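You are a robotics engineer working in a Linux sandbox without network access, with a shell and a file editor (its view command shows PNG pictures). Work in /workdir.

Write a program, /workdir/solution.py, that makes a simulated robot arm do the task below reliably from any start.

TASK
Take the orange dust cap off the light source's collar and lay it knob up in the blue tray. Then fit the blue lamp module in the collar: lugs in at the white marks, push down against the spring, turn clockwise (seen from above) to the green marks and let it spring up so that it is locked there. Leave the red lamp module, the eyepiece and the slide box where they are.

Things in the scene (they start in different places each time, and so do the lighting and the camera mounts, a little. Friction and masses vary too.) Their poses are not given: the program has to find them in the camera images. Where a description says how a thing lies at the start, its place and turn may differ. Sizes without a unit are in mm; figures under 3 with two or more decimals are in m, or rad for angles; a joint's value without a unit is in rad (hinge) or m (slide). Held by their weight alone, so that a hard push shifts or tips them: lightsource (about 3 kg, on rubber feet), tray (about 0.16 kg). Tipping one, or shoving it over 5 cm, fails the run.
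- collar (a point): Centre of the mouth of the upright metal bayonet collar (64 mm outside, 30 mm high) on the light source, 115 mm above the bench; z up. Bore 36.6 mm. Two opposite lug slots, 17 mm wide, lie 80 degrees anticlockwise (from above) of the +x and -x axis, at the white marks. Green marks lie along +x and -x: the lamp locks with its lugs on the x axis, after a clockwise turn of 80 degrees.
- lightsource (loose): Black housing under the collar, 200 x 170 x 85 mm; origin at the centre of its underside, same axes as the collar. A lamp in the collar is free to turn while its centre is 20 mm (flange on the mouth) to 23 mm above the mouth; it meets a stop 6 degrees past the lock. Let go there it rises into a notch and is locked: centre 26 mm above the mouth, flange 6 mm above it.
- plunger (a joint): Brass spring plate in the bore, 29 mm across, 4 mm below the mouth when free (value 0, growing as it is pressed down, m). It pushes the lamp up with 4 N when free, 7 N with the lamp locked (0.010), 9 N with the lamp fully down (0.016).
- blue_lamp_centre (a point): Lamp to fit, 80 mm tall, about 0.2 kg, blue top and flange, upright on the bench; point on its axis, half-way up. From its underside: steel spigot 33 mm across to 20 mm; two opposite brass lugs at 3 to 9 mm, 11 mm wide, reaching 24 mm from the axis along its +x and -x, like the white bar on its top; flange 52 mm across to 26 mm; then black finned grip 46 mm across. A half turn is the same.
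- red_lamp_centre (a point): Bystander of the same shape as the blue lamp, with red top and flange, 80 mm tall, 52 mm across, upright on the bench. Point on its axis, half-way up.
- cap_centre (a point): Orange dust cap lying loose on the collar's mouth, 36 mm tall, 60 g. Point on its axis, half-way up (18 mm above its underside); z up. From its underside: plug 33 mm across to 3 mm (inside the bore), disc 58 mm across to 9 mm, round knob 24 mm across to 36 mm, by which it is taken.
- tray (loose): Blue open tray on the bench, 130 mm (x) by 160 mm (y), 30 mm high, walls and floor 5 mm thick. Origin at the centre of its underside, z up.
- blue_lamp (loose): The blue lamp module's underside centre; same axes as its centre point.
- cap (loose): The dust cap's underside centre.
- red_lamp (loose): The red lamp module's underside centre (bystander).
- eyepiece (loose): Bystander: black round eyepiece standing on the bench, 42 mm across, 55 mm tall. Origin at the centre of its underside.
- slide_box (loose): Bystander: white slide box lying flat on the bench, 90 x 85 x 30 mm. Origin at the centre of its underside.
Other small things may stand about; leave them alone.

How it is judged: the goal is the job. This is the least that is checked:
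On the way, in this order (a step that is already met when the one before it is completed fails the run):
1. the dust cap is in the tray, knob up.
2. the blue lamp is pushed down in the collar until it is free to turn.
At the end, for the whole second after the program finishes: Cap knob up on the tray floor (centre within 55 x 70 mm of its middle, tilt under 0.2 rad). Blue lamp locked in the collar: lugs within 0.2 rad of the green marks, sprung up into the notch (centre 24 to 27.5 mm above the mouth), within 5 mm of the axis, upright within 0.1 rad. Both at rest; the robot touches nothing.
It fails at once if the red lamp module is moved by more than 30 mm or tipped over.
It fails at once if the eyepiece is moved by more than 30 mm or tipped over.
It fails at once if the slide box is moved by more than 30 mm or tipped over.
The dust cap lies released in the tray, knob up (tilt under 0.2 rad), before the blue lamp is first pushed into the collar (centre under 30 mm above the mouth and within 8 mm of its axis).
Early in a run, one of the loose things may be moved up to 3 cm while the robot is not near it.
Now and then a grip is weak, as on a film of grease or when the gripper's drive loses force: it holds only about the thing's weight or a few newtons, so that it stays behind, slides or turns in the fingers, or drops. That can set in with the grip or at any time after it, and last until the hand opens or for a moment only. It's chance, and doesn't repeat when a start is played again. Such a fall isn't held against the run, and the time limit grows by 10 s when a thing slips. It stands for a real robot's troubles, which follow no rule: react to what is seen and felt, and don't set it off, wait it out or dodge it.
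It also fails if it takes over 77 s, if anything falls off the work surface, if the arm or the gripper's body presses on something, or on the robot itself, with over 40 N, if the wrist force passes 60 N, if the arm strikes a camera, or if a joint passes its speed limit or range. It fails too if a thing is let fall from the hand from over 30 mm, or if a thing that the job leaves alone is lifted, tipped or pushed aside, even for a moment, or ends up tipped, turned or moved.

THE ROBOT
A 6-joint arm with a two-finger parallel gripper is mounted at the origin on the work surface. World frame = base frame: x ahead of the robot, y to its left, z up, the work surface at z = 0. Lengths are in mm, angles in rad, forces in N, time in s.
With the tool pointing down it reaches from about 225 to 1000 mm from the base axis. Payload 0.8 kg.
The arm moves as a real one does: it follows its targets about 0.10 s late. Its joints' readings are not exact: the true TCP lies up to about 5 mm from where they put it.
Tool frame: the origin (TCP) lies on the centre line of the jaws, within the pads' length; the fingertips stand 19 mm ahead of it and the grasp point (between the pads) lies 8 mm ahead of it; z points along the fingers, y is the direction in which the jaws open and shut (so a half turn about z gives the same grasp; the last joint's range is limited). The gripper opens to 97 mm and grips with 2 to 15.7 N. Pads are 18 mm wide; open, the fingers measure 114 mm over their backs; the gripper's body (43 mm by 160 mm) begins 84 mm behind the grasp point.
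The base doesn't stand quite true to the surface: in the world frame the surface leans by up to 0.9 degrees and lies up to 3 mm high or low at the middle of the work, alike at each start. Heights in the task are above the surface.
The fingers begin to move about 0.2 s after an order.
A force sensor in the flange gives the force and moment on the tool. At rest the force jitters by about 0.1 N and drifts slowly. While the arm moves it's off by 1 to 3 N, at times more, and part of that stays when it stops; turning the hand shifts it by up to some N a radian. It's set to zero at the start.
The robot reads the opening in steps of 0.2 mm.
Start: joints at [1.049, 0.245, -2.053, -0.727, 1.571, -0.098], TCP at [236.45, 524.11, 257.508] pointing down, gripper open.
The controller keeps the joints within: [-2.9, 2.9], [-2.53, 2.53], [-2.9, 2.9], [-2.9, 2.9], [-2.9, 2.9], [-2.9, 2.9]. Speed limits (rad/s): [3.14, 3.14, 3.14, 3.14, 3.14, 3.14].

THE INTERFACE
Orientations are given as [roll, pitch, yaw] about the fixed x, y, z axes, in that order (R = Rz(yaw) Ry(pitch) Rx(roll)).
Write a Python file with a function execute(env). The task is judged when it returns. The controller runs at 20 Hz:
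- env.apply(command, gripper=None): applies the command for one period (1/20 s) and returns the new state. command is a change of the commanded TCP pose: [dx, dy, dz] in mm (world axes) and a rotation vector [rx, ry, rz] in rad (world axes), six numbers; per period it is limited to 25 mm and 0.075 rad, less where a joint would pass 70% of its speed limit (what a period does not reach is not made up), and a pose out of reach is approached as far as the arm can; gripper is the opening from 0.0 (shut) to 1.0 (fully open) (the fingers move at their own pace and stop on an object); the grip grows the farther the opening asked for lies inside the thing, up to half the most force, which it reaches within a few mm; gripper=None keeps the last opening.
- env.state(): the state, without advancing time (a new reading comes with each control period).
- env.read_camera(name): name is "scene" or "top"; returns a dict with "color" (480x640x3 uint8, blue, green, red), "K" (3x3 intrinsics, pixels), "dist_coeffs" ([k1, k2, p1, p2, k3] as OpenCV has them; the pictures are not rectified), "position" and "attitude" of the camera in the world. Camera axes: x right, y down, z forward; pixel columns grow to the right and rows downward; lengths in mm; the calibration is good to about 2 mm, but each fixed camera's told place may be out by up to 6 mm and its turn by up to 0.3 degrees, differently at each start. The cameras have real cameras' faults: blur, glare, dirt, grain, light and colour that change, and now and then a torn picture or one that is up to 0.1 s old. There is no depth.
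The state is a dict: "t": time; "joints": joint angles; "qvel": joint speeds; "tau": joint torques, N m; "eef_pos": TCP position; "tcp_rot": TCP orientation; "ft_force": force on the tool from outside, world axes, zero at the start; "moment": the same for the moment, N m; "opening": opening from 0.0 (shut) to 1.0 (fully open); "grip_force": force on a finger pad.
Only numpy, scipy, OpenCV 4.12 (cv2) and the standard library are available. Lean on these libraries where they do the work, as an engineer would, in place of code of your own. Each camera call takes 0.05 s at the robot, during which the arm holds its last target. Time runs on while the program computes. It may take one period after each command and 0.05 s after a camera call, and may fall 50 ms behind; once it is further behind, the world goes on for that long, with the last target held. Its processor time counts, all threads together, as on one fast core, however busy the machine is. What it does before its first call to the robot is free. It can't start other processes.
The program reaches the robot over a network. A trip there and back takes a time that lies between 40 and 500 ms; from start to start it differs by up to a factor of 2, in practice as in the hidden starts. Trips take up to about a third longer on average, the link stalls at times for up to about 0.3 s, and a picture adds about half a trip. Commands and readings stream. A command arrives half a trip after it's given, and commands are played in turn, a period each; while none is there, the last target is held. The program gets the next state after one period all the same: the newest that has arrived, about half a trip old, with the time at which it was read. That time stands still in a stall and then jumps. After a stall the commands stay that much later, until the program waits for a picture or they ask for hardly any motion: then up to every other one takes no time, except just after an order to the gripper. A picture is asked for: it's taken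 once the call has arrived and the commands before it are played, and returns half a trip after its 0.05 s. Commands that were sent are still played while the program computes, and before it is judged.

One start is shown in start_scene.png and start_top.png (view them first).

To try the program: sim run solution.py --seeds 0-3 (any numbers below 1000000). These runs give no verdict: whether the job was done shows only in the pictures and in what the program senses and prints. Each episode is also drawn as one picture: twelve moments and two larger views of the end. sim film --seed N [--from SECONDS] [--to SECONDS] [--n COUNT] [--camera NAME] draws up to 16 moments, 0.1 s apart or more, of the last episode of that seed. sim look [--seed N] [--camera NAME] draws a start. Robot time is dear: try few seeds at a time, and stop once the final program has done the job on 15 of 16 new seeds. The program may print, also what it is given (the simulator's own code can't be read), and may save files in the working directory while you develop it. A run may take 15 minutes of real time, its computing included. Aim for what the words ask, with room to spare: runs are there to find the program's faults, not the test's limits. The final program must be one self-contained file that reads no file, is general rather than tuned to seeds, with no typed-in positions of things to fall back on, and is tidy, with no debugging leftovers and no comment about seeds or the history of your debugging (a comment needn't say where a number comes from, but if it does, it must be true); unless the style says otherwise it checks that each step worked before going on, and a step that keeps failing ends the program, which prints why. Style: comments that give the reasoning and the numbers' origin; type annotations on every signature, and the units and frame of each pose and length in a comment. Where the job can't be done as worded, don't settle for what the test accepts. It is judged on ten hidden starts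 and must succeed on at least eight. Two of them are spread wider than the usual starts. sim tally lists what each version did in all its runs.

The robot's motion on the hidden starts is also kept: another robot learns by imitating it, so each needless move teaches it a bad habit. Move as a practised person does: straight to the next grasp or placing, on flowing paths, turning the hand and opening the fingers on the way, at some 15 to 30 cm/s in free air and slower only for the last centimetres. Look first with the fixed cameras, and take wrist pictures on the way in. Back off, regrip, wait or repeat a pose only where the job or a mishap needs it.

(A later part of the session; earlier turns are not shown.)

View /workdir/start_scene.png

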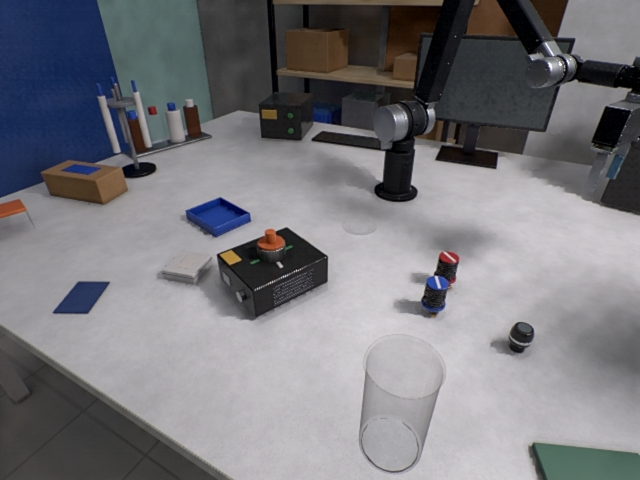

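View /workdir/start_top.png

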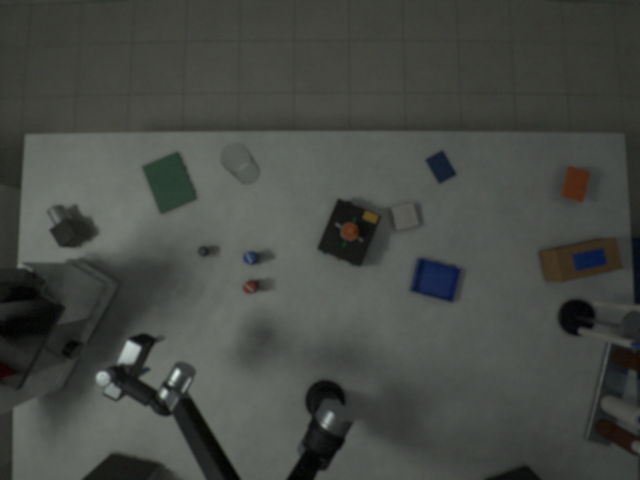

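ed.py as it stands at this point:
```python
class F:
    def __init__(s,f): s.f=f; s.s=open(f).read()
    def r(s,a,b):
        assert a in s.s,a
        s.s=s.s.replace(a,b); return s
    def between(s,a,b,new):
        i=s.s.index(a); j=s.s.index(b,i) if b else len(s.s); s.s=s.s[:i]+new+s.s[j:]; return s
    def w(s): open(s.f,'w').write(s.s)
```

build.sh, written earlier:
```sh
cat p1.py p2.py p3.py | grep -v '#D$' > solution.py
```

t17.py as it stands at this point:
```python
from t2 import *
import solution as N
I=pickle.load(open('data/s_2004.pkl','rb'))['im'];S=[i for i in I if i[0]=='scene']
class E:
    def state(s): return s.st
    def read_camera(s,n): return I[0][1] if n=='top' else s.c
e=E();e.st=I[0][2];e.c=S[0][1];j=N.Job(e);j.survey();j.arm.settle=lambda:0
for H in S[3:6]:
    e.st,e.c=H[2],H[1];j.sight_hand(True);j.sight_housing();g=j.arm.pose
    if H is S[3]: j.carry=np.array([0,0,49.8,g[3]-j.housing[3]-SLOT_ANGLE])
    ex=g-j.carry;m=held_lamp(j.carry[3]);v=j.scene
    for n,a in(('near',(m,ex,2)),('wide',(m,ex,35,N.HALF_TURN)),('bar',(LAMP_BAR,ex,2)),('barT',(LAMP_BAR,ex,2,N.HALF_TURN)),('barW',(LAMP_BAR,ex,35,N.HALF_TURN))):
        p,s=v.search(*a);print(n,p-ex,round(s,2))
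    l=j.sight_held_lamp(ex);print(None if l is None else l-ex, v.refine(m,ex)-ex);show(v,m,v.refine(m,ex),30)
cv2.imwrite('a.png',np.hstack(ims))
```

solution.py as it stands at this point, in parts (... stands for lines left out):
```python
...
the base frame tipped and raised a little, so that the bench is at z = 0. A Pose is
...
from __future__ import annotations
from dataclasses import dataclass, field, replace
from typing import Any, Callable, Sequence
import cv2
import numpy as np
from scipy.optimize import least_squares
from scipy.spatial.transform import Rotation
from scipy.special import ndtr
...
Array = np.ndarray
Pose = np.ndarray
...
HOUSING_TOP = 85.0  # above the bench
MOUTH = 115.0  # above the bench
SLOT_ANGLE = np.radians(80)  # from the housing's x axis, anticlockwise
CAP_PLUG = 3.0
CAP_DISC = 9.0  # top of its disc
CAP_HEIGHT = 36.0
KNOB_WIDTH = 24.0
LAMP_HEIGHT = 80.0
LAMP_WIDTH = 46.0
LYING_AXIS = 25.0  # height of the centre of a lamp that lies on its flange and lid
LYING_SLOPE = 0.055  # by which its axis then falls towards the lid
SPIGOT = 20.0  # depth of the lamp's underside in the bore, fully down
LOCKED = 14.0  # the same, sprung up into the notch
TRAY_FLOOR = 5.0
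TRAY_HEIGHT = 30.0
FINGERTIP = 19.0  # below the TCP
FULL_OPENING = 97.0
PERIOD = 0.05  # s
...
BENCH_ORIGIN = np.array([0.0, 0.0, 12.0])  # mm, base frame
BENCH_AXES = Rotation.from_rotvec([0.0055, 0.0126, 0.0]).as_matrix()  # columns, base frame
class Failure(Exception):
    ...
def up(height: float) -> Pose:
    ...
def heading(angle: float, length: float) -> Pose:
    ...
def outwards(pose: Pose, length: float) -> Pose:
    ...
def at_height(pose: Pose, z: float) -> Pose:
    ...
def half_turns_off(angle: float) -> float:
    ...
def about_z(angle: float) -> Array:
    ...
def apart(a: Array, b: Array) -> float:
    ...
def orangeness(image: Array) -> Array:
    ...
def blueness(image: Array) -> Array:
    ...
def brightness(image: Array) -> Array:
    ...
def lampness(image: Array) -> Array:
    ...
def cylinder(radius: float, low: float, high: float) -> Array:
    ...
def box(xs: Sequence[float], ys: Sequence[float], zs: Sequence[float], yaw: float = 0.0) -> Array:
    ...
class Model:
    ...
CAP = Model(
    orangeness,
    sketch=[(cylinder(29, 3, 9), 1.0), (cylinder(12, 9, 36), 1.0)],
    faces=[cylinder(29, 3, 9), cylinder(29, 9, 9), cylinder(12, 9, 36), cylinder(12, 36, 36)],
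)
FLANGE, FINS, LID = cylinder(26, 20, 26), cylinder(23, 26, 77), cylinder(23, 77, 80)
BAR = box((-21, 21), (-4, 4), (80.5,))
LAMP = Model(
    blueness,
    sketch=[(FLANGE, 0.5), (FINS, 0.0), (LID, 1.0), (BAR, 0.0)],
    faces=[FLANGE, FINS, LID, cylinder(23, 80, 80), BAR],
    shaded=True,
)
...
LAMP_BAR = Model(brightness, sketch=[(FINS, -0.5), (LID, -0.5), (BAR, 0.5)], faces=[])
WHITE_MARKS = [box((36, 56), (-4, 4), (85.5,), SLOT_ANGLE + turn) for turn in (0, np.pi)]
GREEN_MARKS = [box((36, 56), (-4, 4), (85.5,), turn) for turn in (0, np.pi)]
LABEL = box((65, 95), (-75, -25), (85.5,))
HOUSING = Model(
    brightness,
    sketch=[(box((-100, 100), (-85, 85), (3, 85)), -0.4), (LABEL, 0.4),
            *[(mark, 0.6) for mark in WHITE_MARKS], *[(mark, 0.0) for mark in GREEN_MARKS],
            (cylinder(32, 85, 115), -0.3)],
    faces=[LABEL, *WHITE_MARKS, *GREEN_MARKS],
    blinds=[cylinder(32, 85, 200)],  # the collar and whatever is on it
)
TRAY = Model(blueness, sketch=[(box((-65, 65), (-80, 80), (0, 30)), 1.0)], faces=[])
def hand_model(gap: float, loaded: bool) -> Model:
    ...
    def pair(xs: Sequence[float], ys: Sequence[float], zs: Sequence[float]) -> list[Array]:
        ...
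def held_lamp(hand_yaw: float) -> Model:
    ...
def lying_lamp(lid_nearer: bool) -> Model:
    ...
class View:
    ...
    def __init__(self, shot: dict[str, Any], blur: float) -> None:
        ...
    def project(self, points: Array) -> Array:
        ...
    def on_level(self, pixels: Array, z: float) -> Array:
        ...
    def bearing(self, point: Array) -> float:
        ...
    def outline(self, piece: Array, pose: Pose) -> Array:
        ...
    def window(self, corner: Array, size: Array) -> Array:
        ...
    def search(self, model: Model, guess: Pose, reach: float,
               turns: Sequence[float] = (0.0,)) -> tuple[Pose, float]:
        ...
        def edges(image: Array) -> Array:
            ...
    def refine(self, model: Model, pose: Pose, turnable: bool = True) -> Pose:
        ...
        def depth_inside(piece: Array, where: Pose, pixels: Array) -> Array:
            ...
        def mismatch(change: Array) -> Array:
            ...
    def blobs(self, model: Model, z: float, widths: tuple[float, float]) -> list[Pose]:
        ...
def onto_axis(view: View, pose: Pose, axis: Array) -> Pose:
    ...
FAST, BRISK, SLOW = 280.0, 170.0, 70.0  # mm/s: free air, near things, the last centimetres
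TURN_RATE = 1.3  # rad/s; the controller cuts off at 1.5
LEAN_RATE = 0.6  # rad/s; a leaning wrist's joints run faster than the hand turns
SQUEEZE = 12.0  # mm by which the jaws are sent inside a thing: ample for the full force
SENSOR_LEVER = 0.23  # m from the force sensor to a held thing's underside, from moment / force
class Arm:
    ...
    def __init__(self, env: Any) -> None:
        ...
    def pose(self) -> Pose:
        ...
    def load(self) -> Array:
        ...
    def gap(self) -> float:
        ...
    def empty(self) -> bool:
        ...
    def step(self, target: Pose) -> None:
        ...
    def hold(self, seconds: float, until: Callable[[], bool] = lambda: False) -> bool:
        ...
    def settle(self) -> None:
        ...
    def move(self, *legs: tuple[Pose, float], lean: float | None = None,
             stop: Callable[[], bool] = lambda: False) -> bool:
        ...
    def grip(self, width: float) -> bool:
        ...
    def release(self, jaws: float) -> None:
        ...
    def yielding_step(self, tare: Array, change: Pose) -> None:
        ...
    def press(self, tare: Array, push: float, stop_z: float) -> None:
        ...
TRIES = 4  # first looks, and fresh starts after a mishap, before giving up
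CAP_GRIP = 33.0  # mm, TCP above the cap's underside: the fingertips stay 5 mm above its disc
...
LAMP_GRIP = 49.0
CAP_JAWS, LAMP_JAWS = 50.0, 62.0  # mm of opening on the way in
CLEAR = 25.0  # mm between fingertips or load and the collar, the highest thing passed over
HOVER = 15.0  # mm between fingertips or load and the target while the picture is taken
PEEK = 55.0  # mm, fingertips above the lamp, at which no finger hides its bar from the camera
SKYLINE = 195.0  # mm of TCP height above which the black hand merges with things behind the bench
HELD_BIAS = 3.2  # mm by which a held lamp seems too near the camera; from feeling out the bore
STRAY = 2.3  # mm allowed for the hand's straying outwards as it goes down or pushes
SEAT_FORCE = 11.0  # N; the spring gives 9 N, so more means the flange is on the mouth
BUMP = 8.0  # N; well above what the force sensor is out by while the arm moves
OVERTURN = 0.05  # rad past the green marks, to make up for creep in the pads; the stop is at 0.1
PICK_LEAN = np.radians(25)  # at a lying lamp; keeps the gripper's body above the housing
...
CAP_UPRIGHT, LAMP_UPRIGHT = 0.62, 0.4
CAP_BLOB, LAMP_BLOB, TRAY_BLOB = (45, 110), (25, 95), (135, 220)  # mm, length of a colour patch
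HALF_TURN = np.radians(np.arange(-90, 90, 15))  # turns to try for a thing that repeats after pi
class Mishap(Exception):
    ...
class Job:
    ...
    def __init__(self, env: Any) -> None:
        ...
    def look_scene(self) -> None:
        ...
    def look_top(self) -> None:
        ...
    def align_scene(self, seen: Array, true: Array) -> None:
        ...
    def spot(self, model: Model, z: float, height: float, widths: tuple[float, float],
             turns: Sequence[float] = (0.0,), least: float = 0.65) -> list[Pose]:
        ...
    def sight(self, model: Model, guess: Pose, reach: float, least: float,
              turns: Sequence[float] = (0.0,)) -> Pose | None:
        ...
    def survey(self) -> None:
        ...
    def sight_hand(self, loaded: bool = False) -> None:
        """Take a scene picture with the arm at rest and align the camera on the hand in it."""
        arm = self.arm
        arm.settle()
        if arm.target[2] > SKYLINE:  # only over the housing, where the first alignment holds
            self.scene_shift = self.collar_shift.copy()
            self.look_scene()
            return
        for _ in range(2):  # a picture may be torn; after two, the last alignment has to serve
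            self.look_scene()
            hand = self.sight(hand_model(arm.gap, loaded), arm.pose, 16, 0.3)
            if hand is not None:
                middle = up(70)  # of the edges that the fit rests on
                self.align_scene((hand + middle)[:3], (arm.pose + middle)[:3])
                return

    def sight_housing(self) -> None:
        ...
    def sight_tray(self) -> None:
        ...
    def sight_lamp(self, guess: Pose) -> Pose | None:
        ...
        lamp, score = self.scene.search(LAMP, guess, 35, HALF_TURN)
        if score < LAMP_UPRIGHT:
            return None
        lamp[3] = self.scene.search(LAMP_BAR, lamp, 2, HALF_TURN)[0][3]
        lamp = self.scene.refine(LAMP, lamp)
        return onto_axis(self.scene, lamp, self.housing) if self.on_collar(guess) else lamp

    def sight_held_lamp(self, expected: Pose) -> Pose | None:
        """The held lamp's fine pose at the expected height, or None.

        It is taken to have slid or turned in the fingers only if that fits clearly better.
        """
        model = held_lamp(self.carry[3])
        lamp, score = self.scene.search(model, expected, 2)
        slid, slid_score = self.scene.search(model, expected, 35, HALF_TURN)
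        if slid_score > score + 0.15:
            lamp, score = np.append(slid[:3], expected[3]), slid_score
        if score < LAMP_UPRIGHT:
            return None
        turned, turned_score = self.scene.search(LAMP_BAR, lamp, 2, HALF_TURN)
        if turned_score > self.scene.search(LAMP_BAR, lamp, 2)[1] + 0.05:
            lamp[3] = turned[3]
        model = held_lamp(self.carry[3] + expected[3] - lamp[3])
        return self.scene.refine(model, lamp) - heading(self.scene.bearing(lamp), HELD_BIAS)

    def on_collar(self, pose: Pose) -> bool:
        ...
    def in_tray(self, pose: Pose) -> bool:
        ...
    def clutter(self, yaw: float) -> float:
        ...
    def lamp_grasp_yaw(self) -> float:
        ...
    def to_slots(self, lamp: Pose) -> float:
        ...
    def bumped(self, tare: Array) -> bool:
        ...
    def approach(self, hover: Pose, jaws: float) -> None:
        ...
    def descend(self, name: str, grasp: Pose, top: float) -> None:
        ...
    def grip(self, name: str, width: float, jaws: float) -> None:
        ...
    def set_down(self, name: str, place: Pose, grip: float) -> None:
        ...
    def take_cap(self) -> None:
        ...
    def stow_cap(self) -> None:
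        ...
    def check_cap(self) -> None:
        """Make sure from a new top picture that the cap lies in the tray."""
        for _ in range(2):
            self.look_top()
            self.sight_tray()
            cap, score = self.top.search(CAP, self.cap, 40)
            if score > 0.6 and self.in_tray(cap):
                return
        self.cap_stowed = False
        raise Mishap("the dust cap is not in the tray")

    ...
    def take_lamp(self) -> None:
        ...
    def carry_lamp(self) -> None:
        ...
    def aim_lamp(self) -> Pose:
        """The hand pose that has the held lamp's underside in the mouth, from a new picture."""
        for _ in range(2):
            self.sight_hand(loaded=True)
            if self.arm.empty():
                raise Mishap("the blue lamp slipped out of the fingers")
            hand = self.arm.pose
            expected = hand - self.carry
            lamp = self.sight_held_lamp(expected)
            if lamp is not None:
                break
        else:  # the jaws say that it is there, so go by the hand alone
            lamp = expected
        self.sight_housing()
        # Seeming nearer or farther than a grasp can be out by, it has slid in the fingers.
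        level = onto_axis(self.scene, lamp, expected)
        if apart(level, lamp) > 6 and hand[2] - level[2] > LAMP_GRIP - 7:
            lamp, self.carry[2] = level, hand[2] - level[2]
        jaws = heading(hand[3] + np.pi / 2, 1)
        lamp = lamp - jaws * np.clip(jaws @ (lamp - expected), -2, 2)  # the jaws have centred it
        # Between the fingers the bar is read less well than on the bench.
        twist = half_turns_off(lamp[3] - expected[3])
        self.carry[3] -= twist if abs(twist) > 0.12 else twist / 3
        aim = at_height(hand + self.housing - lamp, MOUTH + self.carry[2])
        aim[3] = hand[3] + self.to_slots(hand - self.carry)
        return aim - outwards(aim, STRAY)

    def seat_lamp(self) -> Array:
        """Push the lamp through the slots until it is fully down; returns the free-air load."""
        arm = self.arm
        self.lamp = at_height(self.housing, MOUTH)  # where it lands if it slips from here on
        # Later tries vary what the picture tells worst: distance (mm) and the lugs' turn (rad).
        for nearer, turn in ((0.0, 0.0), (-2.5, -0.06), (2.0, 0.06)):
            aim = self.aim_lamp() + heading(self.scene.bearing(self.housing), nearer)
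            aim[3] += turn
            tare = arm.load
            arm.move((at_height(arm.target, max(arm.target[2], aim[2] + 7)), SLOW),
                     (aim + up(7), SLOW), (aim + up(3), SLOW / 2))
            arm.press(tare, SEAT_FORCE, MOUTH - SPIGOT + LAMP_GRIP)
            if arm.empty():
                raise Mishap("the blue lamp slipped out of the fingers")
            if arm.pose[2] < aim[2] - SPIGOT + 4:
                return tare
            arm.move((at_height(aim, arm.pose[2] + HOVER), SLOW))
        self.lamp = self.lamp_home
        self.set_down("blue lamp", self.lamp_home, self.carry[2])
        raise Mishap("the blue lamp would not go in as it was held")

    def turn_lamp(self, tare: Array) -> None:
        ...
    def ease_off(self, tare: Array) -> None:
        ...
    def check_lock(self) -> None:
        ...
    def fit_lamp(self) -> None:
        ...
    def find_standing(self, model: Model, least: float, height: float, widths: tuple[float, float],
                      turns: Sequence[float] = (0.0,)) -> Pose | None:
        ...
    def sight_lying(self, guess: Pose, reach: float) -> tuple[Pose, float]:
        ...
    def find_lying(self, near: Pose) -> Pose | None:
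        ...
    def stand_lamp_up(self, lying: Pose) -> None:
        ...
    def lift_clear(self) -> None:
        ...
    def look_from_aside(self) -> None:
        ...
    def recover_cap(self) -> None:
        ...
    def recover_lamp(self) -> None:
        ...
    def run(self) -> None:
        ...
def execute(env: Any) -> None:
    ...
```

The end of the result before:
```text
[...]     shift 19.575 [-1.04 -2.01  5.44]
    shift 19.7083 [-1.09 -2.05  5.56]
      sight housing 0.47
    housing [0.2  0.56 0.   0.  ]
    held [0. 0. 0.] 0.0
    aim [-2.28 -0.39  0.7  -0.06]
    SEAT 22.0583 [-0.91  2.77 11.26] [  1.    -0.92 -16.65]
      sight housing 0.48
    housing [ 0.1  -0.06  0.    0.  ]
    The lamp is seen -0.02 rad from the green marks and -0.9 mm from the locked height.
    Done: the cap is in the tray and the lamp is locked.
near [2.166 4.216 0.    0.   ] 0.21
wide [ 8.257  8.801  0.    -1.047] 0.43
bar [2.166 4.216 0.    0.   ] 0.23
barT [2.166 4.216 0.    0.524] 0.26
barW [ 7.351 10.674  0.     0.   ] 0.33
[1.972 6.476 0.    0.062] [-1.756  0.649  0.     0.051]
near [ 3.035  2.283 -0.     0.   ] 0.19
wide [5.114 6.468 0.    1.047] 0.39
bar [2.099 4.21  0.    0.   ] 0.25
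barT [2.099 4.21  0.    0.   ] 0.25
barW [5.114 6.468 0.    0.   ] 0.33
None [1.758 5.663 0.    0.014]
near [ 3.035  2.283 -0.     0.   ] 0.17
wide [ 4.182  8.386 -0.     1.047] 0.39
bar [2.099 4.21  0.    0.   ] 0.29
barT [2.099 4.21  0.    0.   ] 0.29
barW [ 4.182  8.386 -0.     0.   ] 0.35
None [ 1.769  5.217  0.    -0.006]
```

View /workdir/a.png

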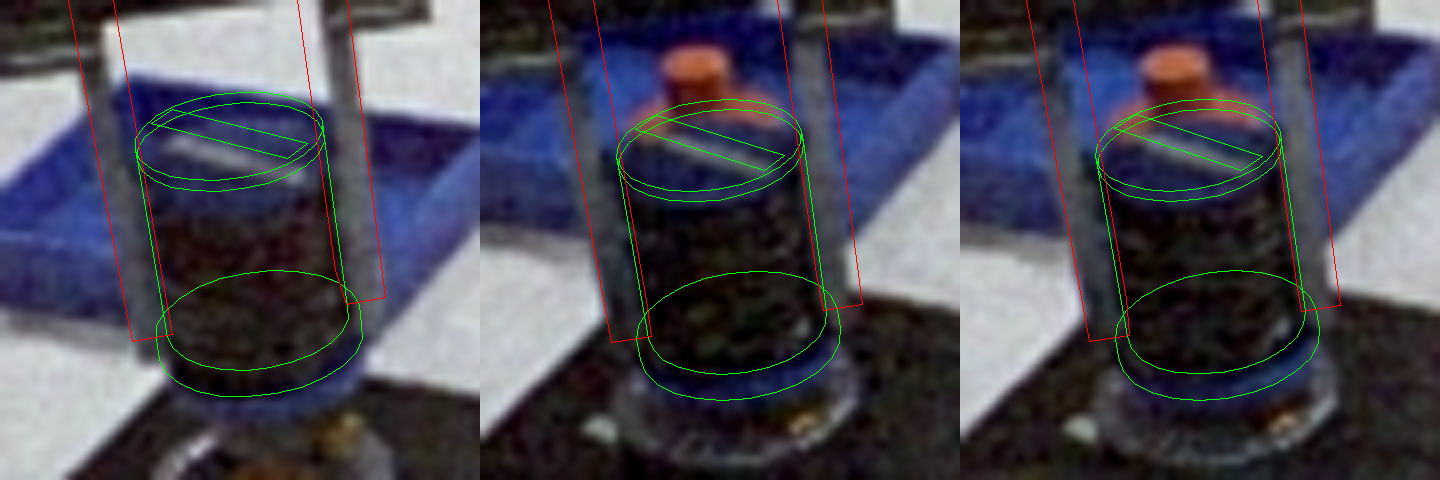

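```bash
cd /workdir; sed -i 's/j.arm.settle=lambda:0/j.arm.settle=lambda:0;j.arm.target[2]=180/' t17.py; python3 t17.py
```

View /workdir/a.png

```text
near [-3.07 -2.31  0.    0.  ] 0.42
wide [-3.989 -0.406  0.     1.047] 0.43
bar [-0.916  1.895  0.     0.   ] 0.34
barT [-0.916  1.895  0.     0.   ] 0.34
barW [-0.916  1.895  0.     0.   ] 0.33
[-11.737  -7.728   0.     -0.182] [-2.135  0.386  0.    -0.015]
near [-0.  0. -0.  0.] 0.39
wide [-3.97  -0.33   0.     1.047] 0.39
bar [-3.028 -2.27  -0.     0.   ] 0.35
barT [-3.028 -2.27  -0.     0.   ] 0.35
barW [-3.028 -2.27  -0.     0.   ] 0.34
None [ 0.28   0.374  0.    -0.042]
near [-0.  0. -0.  0.] 0.4
wide [-3.97  -0.329  0.     1.047] 0.39
bar [-3.97  -0.329  0.     0.   ] 0.38
barT [-3.97  -0.329  0.     0.   ] 0.38
barW [-3.97  -0.329  0.     0.   ] 0.37
None [-0.272  1.065  0.    -0.036]
```

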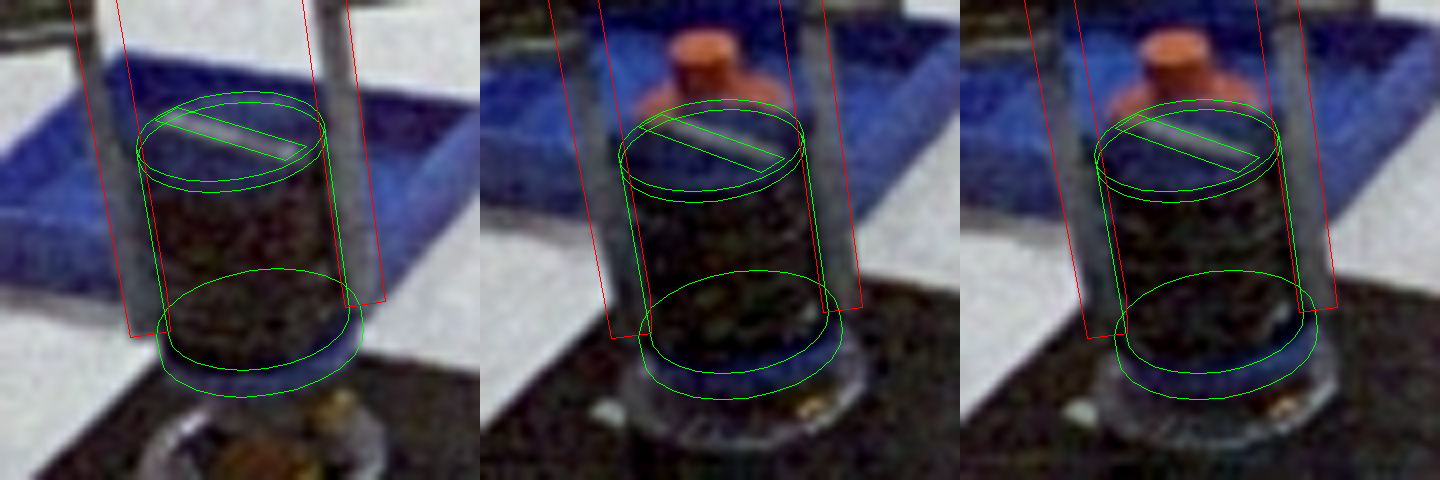

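```bash
cd /workdir; python3 - <<'E'
from ed import F
f=F('p3.py')
f.r('''expected: Pose) -> Pose | None:
        """The held lamp's fine pose at the expected height, or None.''','''expected: Pose) -> Pose:
        """The held lamp's fine pose, at the height of the pose expected from the hand's.''')
f.r("""        if slid_score > score + 0.15:
            lamp, score = np.append(slid[:3], expected[3]), slid_score
        if score < LAMP_UPRIGHT:
            return None
""","""        if slid_score > max(score + 0.15, LAMP_UPRIGHT):
            lamp = np.append(slid[:3], expected[3])
        elif score < 0.52:  # a weak outline, as in front of the tray: the hand is the better guide
            return expected
""")
f.between("""        for _ in range(2):
            self.sight_hand(loaded=True)""","        jaws = heading","""        self.sight_hand(loaded=True)
        if self.arm.empty():
            raise Mishap("the blue lamp slipped out of the fingers")
        self.sight_housing()
        hand = self.arm.pose
        expected = hand - self.carry
        lamp = self.sight_held_lamp(expected)
        print("held", (lamp - expected)[:3] @ about_z(self.scene.bearing(lamp)), (lamp - expected)[3])  #D
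        # Seeming nearer or farther than a grasp can be out by, it has slid in the fingers,
        # unless that would put the flange above the fingertips: then the fit is wrong.
        slid = onto_axis(self.scene, lamp, expected)
        if apart(slid, lamp) > 6:
            lamp = slid if hand[2] - slid[2] > LAMP_GRIP - 8 else expected
            self.carry[2] = hand[2] - lamp[2]
""")
f.r("""            if arm.pose[2] < aim[2] - SPIGOT + 4:
                return tare
""","""            # With its lugs on the mouth and slid up to the fingertips it would get 10 mm deep.
            if arm.pose[2] < aim[2] - 13:
                return tare
            print(f"At {arm.state['t']:.1f} s: the blue lamp caught at the mouth.")
""").r("fingertips it would get 10 mm deep.","fingertips the hand sinks 10 mm.").w()
E
bash build.sh; awk 'length>100{print FILENAME": "FNR}' solution.py; sim run solution.py --seeds 2004,3000-3007 | sed 's/(forces.*limit)//' | grep -v -e printed -e drawn
```

```text
seed 2004: ran (24.12 s, 0.33 s of it while the program computed)
  peaks : {'wrist_N': 16.73, 'joint_speed': 0.42}
    The lamp is seen -0.04 rad from the green marks and -0.9 mm from the locked height.
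    Done: the cap is in the tray and the lamp is locked.
seed 3000: ran (23.17 s, 0.36 s of it while the program computed)
  peaks : {'wrist_N': 14.96, 'joint_speed': 0.41}
    The lamp is seen -0.06 rad from the green marks and +3.0 mm from the locked height.
    Done: the cap is in the tray and the lamp is locked.
seed 3001: ran (22.43 s, 0.34 s of it while the program computed)
  peaks : {'wrist_N': 16.53, 'joint_speed': 0.42}
    The lamp is seen -0.04 rad from the green marks and +0.8 mm from the locked height.
    Done: the cap is in the tray and the lamp is locked.
seed 3002: ran (23.0 s, 0.34 s of it while the program computed)
  peaks : {'wrist_N': 17.59, 'joint_speed': 0.42}
    The lamp is seen -0.01 rad from the green marks and -0.5 mm from the locked height.
    Done: the cap is in the tray and the lamp is locked.
seed 3003: ran (21.34 s, 0.23 s of it while the program computed)
  peaks : {'wrist_N': 16.98, 'joint_speed': 0.42}
    The lamp is seen -0.03 rad from the green marks and -0.5 mm from the locked height.
    Done: the cap is in the tray and the lamp is locked.
seed 3004: ran (22.2 s, 0.36 s of it while the program computed)
  peaks : {'wrist_N': 15.83, 'joint_speed': 0.52}
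    The lamp is seen -0.02 rad from the green marks and -0.8 mm from the locked height.
    Done: the cap is in the tray and the lamp is locked.
seed 3005: ran (22.71 s, 0.35 s of it while the program computed)
  peaks : {'wrist_N': 16.96, 'joint_speed': 0.42}
    The lamp is seen -0.02 rad from the green marks and -0.3 mm from the locked height.
    Done: the cap is in the tray and the lamp is locked.
seed 3006: ran (26.75 s, 0.32 s of it while the program computed)
  peaks : {'wrist_N': 15.8, 'joint_speed': 0.42}
    At 13.7 s: the blue lamp slipped out of the fingers.
    The lamp is seen -0.00 rad from the green marks and -1.0 mm from the locked height.
    Done: the cap is in the tray and the lamp is locked.
seed 3007: ran (22.52 s, 0.24 s of it while the program computed)
  peaks : {'wrist_N': 18.05, 'joint_speed': 0.52}
    The lamp is seen -0.04 rad from the green marks and -0.4 mm from the locked height.
    Done: the cap is in the tray and the lamp is locked.
9 run
```

```bash
cd /workdir && md5sum solution.py && sim run solution.py --seeds 3008-3011 | grep -v -e printed
```

```text
f32368f11f6f9d03df36f8a3f79a03ed  solution.py
seed 3008: ran (22.64 s, 0.27 s of it while the program computed)
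  peaks (forces smoothed over 0.04 s; joint_speed as a share of its limit): {'wrist_N': 15.81, 'joint_speed': 0.42}
    The lamp is seen -0.05 rad from the green marks and -1.0 mm from the locked height.
    Done: the cap is in the tray and the lamp is locked.
seed 3009: ran (22.54 s, 0.36 s of it while the program computed)
  peaks (forces smoothed over 0.04 s; joint_speed as a share of its limit): {'wrist_N': 17.98, 'joint_speed': 0.42}
    The lamp is seen -0.05 rad from the green marks and +0.2 mm from the locked height.
    Done: the cap is in the tray and the lamp is locked.
seed 3010: ran (22.21 s, 0.33 s of it while the program computed)
  peaks (forces smoothed over 0.04 s; joint_speed as a share of its limit): {'wrist_N': 16.41, 'joint_speed': 0.44}
    The lamp is seen -0.02 rad from the green marks and -0.1 mm from the locked height.
    Done: the cap is in the tray and the lamp is locked.
seed 3011: ran (23.32 s, 0.33 s of it while the program computed)
  peaks (forces smoothed over 0.04 s; joint_speed as a share of its limit): {'wrist_N': 16.32, 'joint_speed': 0.41}
    The lamp is seen -0.07 rad from the green marks and -0.5 mm from the locked height.
    Done: the cap is in the tray and the lamp is locked.
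seed 3008 drawn, picture: /workdir/pics/film_80_3008.png
seed 3009 drawn, picture: /workdir/pics/film_80_3009.png
seed 3010 drawn, picture: /workdir/pics/film_80_3010.png
seed 3011 drawn, picture: /workdir/pics/film_80_3011.png
4 run
```

```bash
cd /workdir && sim run solution.py --seeds 3012-3015 | grep -v -e printed; sim tally | tail -40; ls pics/*_30[01]?.png
```

View /workdir/pics/film_80_3008.png

```text
seed 3012: ran (22.19 s, 0.31 s of it while the program computed)
  peaks (forces smoothed over 0.04 s; joint_speed as a share of its limit): {'wrist_N': 17.04, 'joint_speed': 0.42}
    The lamp is seen -0.03 rad from the green marks and +0.1 mm from the locked height.
    Done: the cap is in the tray and the lamp is locked.
seed 3013: ran (22.93 s, 0.36 s of it while the program computed)
  peaks (forces smoothed over 0.04 s; joint_speed as a share of its limit): {'wrist_N': 14.99, 'joint_speed': 0.42}
    The lamp is seen -0.03 rad from the green marks and -0.4 mm from the locked height.
    Done: the cap is in the tray and the lamp is locked.
seed 3014: ran (23.9 s, 0.24 s of it while the program computed)
  peaks (forces smoothed over 0.04 s; joint_speed as a share of its limit): {'wrist_N': 15.86, 'joint_speed': 0.42}
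    The lamp is seen -0.01 rad from the green marks and +0.3 mm from the locked height.
    Done: the cap is in the tray and the lamp is locked.
seed 3015: ran (20.95 s, 0.29 s of it while the program computed)
  peaks (forces smoothed over 0.04 s; joint_speed as a share of its limit): {'wrist_N': 15.65, 'joint_speed': 0.42}
    The lamp is seen -0.06 rad from the green marks and +0.1 mm from the locked height.
    Done: the cap is in the tray and the lamp is locked.
seed 3012 drawn, picture: /workdir/pics/film_84_3012.png
seed 3013 drawn, picture: /workdir/pics/film_84_3013.png
seed 3014 drawn, picture: /workdir/pics/film_84_3014.png
seed 3015 drawn, picture: /workdir/pics/film_84_3015.png
4 run
versions 1-14: 35 runs
version 15, dev.py: 2 runs, on seeds 43,47; peak wrist force 16 N, highest fall 111 mm, largest shift of a thing to be left alone 0 mm
version 16, dev.py: 6 runs, on seeds 1,4,12,24,27,35; peak wrist force 10 N, highest fall 0 mm, largest shift of a thing to be left alone 0 mm
version 17, dev.py: 6 runs, on seeds 4,12,27,50-52; peak wrist force 17 N, highest fall 0 mm, largest shift of a thing to be left alone 0 mm
version 18, dev.py: 1 runs, on seeds 46; peak wrist force 17 N, highest fall 96 mm, largest shift of a thing to be left alone 0 mm
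version 19, dev.py: 2 runs, on seeds 50,98; peak wrist force 19 N, highest fall 0 mm, largest shift of a thing to be left alone 0 mm
version 20, dev.py: 1 runs, on seeds 53; peak wrist force 18 N, highest fall 82 mm, largest shift of a thing to be left alone 0 mm
version 21, dev.py: 1 runs, on seeds 52; peak wrist force 20 N, highest fall 0 mm, largest shift of a thing to be left alone 0 mm
version 22, dev.py: 3 runs, on seeds 1,50,98; peak wrist force 17 N, highest fall 0 mm, largest shift of a thing to be left alone 0 mm
version 23, dev.py: 1 runs, on seeds 52; peak wrist force 17 N, highest fall 3 mm, largest shift of a thing to be left alone 0 mm
version 24, solution.py: 8 runs, on seeds 2000-2007; peak wrist force 19 N, highest fall 0 mm, largest shift of a thing to be left alone 0 mm
version 25, dev.py: 1 runs, on seeds 2004; peak wrist force 17 N, highest fall 0 mm, largest shift of a thing to be left alone 0 mm
version 26, solution.py as it stands: 17 runs, on seeds 2004,3000-3015; peak wrist force 18 N, highest fall 0 mm, largest shift of a thing to be left alone 0 mm
pics/film_76_3000.png
pics/film_76_3001.png
pics/film_76_3002.png
pics/film_76_3003.png
pics/film_76_3004.png
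pics/film_76_3005.png
pics/film_76_3006.png
pics/film_76_3007.png
pics/film_80_3008.png
pics/film_80_3009.png
pics/film_80_3010.png
pics/film_80_3011.png
pics/film_84_3012.png
pics/film_84_3013.png
pics/film_84_3014.png
pics/film_84_3015.png
```

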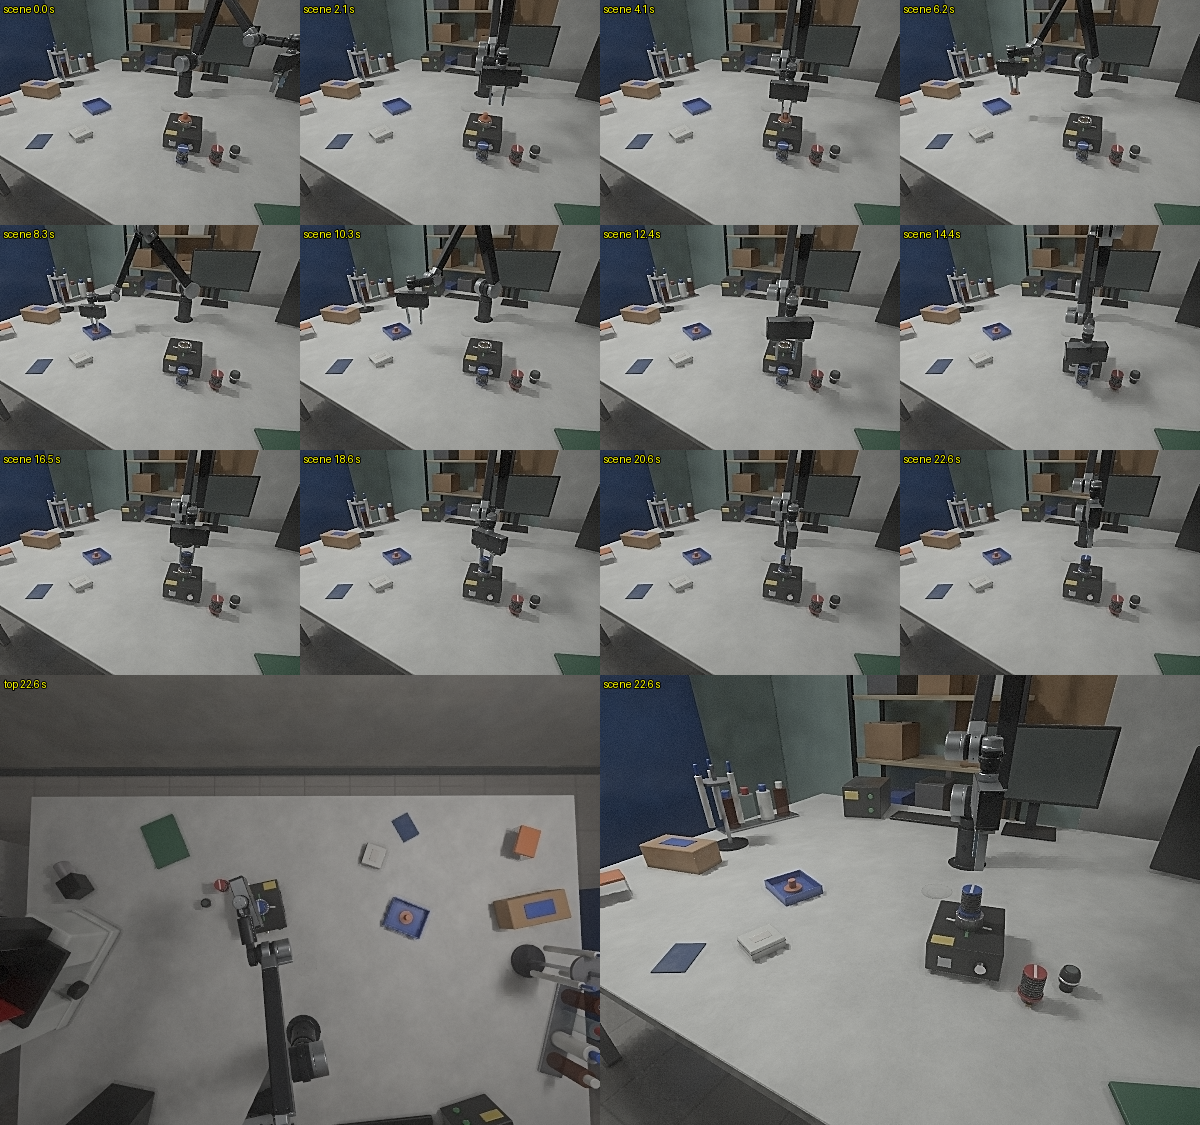

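```bash
cd /workdir && python3 -c "
import cv2,glob,numpy as np
fs=sorted(glob.glob('pics/film_*_30[01]?.png'),key=lambda f:f[-8:])
ims=[]
for f in fs:
    im=cv2.imread(f)[675+130:675+400,600+60:1200-40].copy()
    im=cv2.resize(im,None,fx=1.6,fy=1.6,interpolation=cv2.INTER_CUBIC)
    cv2.putText(im,f[-8:-4],(5,25),0,.8,(0,255,255),2);ims.append(im)
for k in (0,1):
    s=ims[8*k:8*k+8]
    cv2.imwrite(f'/tmp/end{k}.png',np.vstack([np.hstack(s[i:i+2]) for i in range(0,8,2)]))
"; grep -n -i -e seed -e 'open(' -e imwrite -e debug solution.py; md5sum solution.py
```

View /tmp/end0.png

View /tmp/end1.png

```text
f32368f11f6f9d03df36f8a3f79a03ed  solution.py
```

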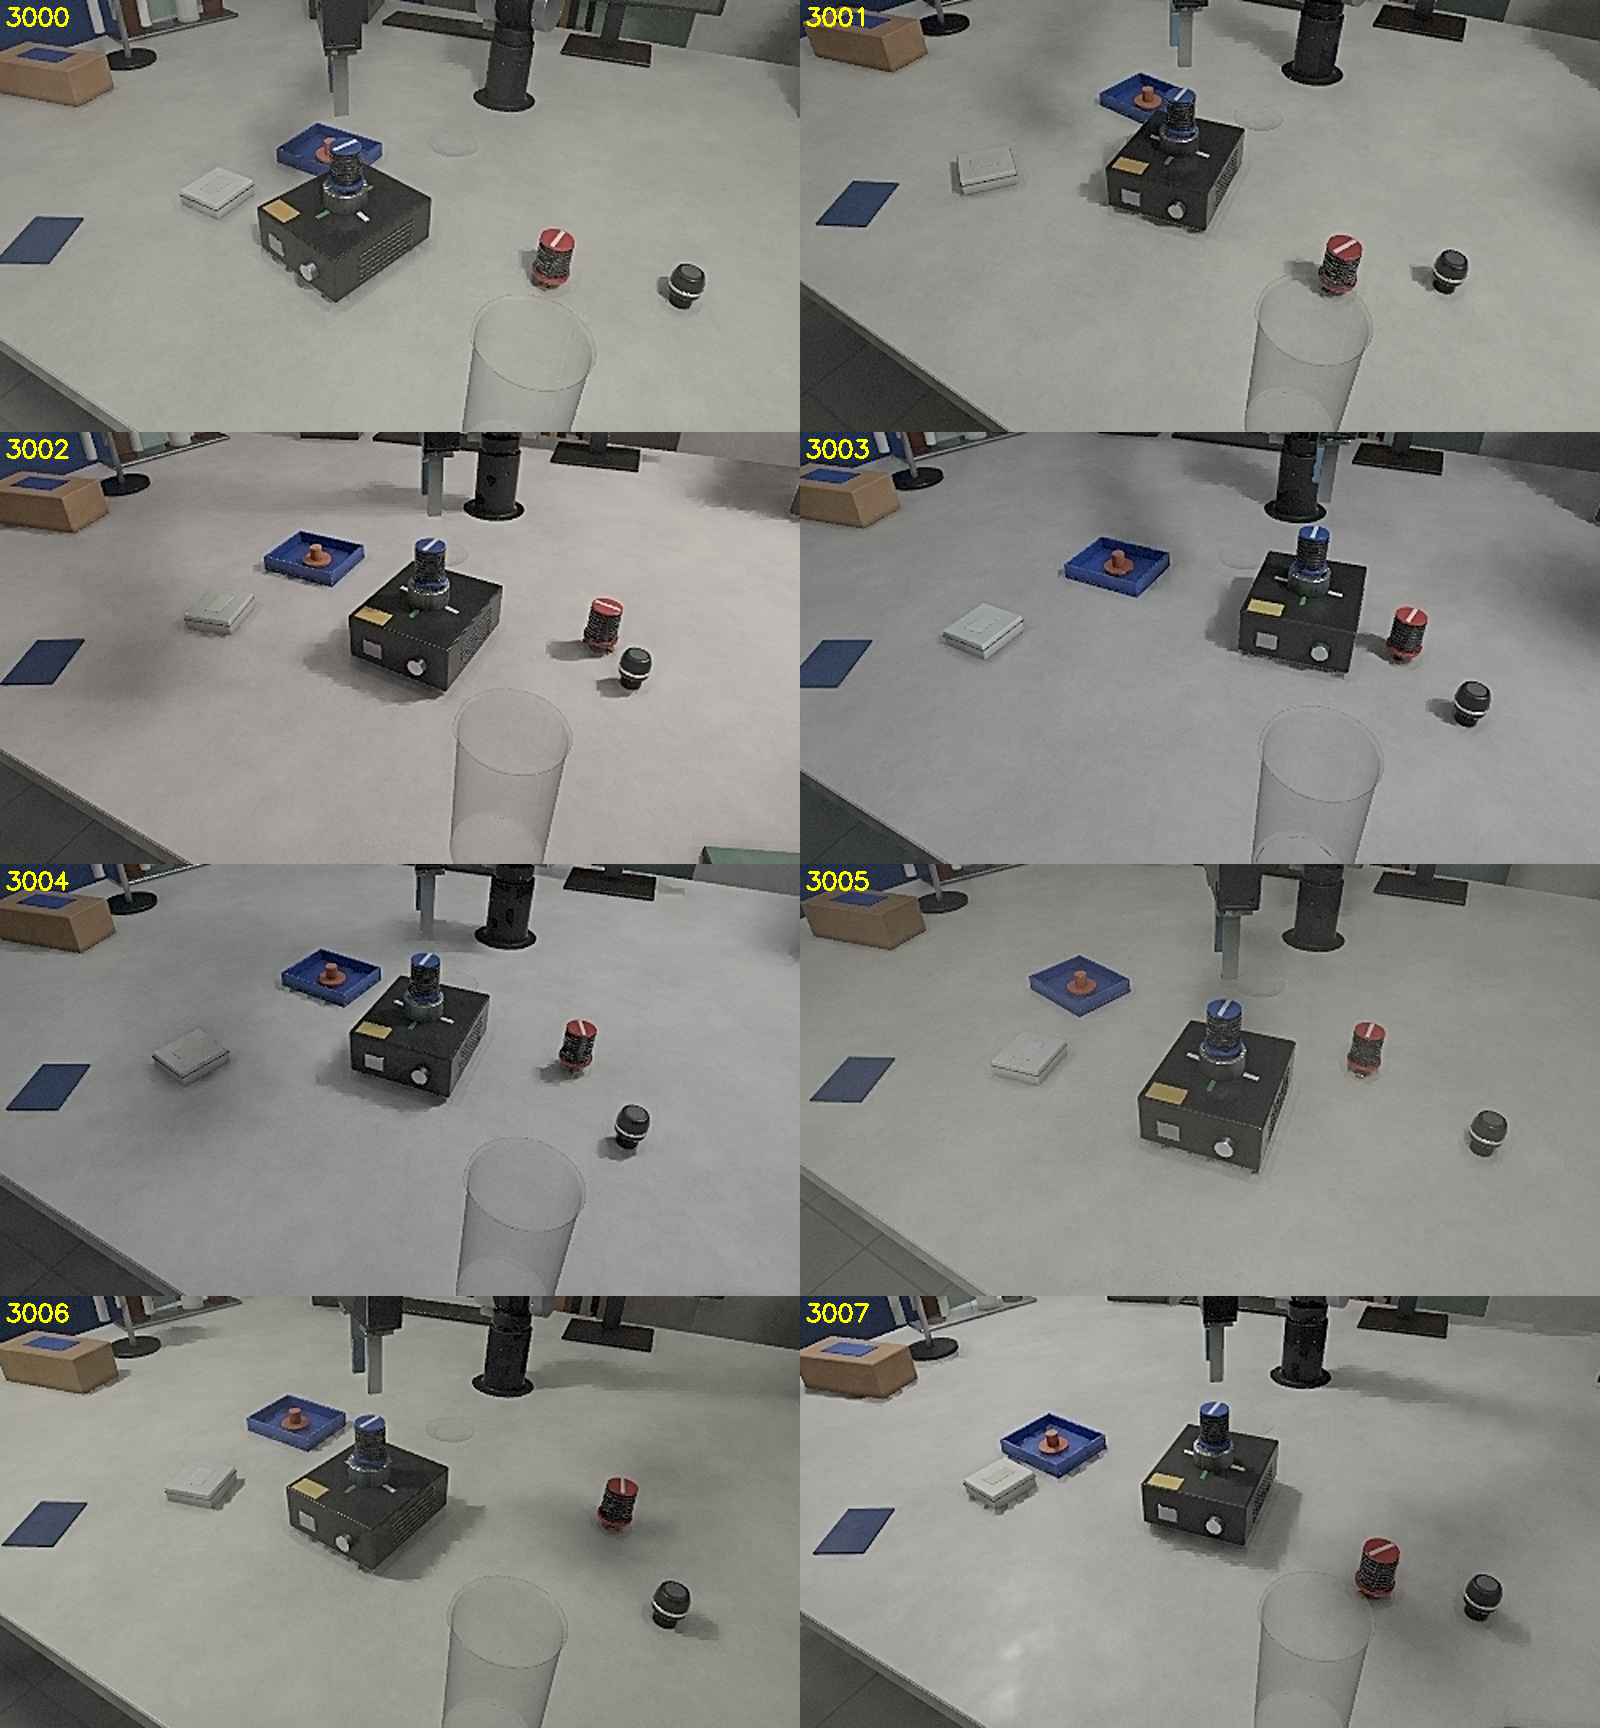

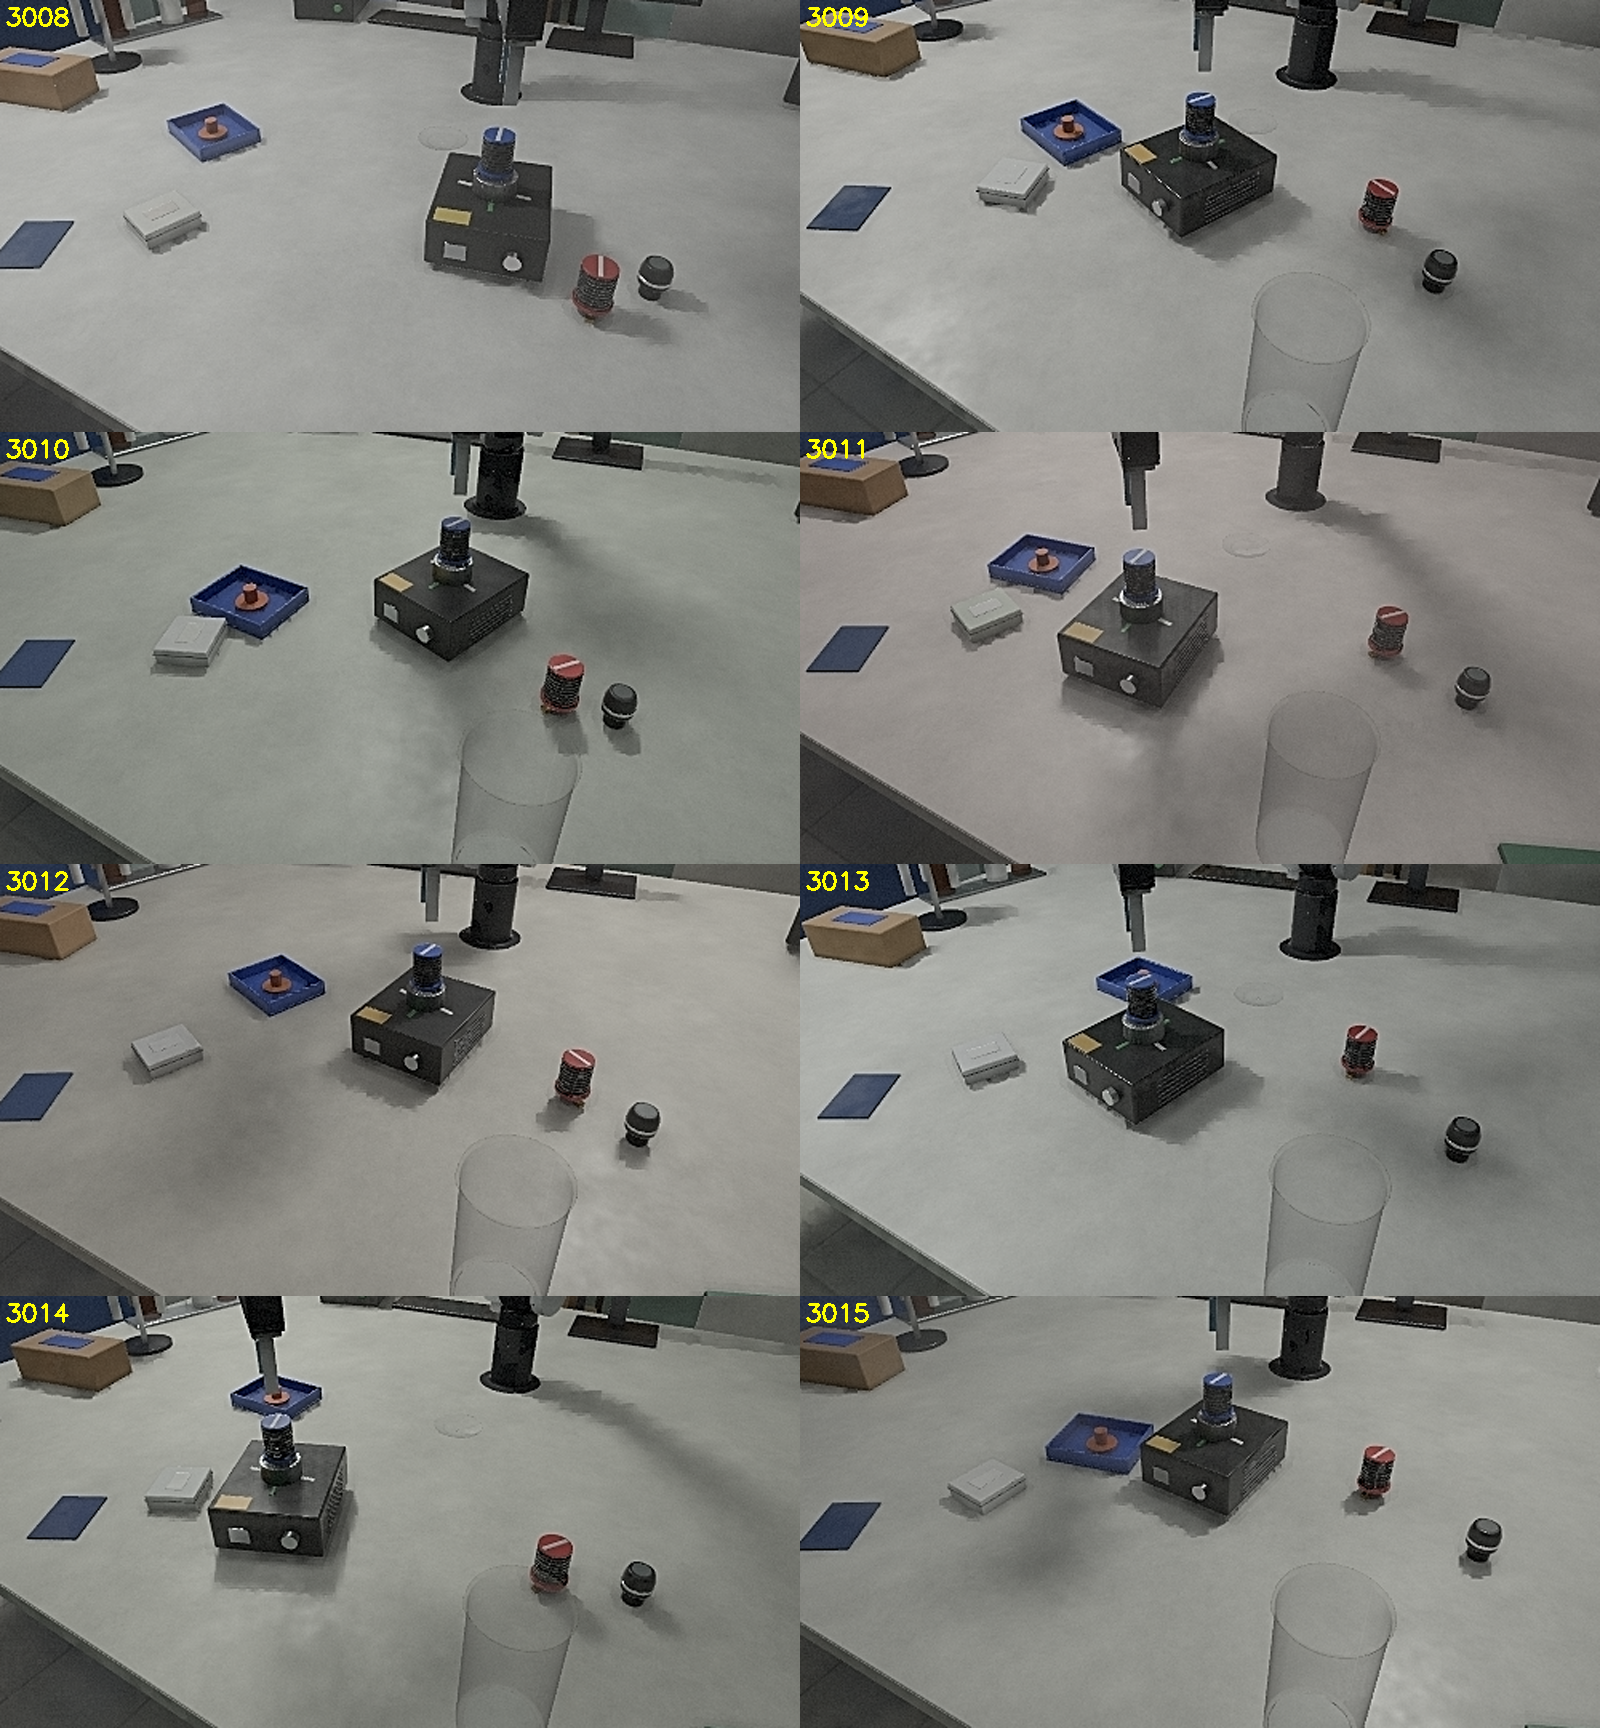

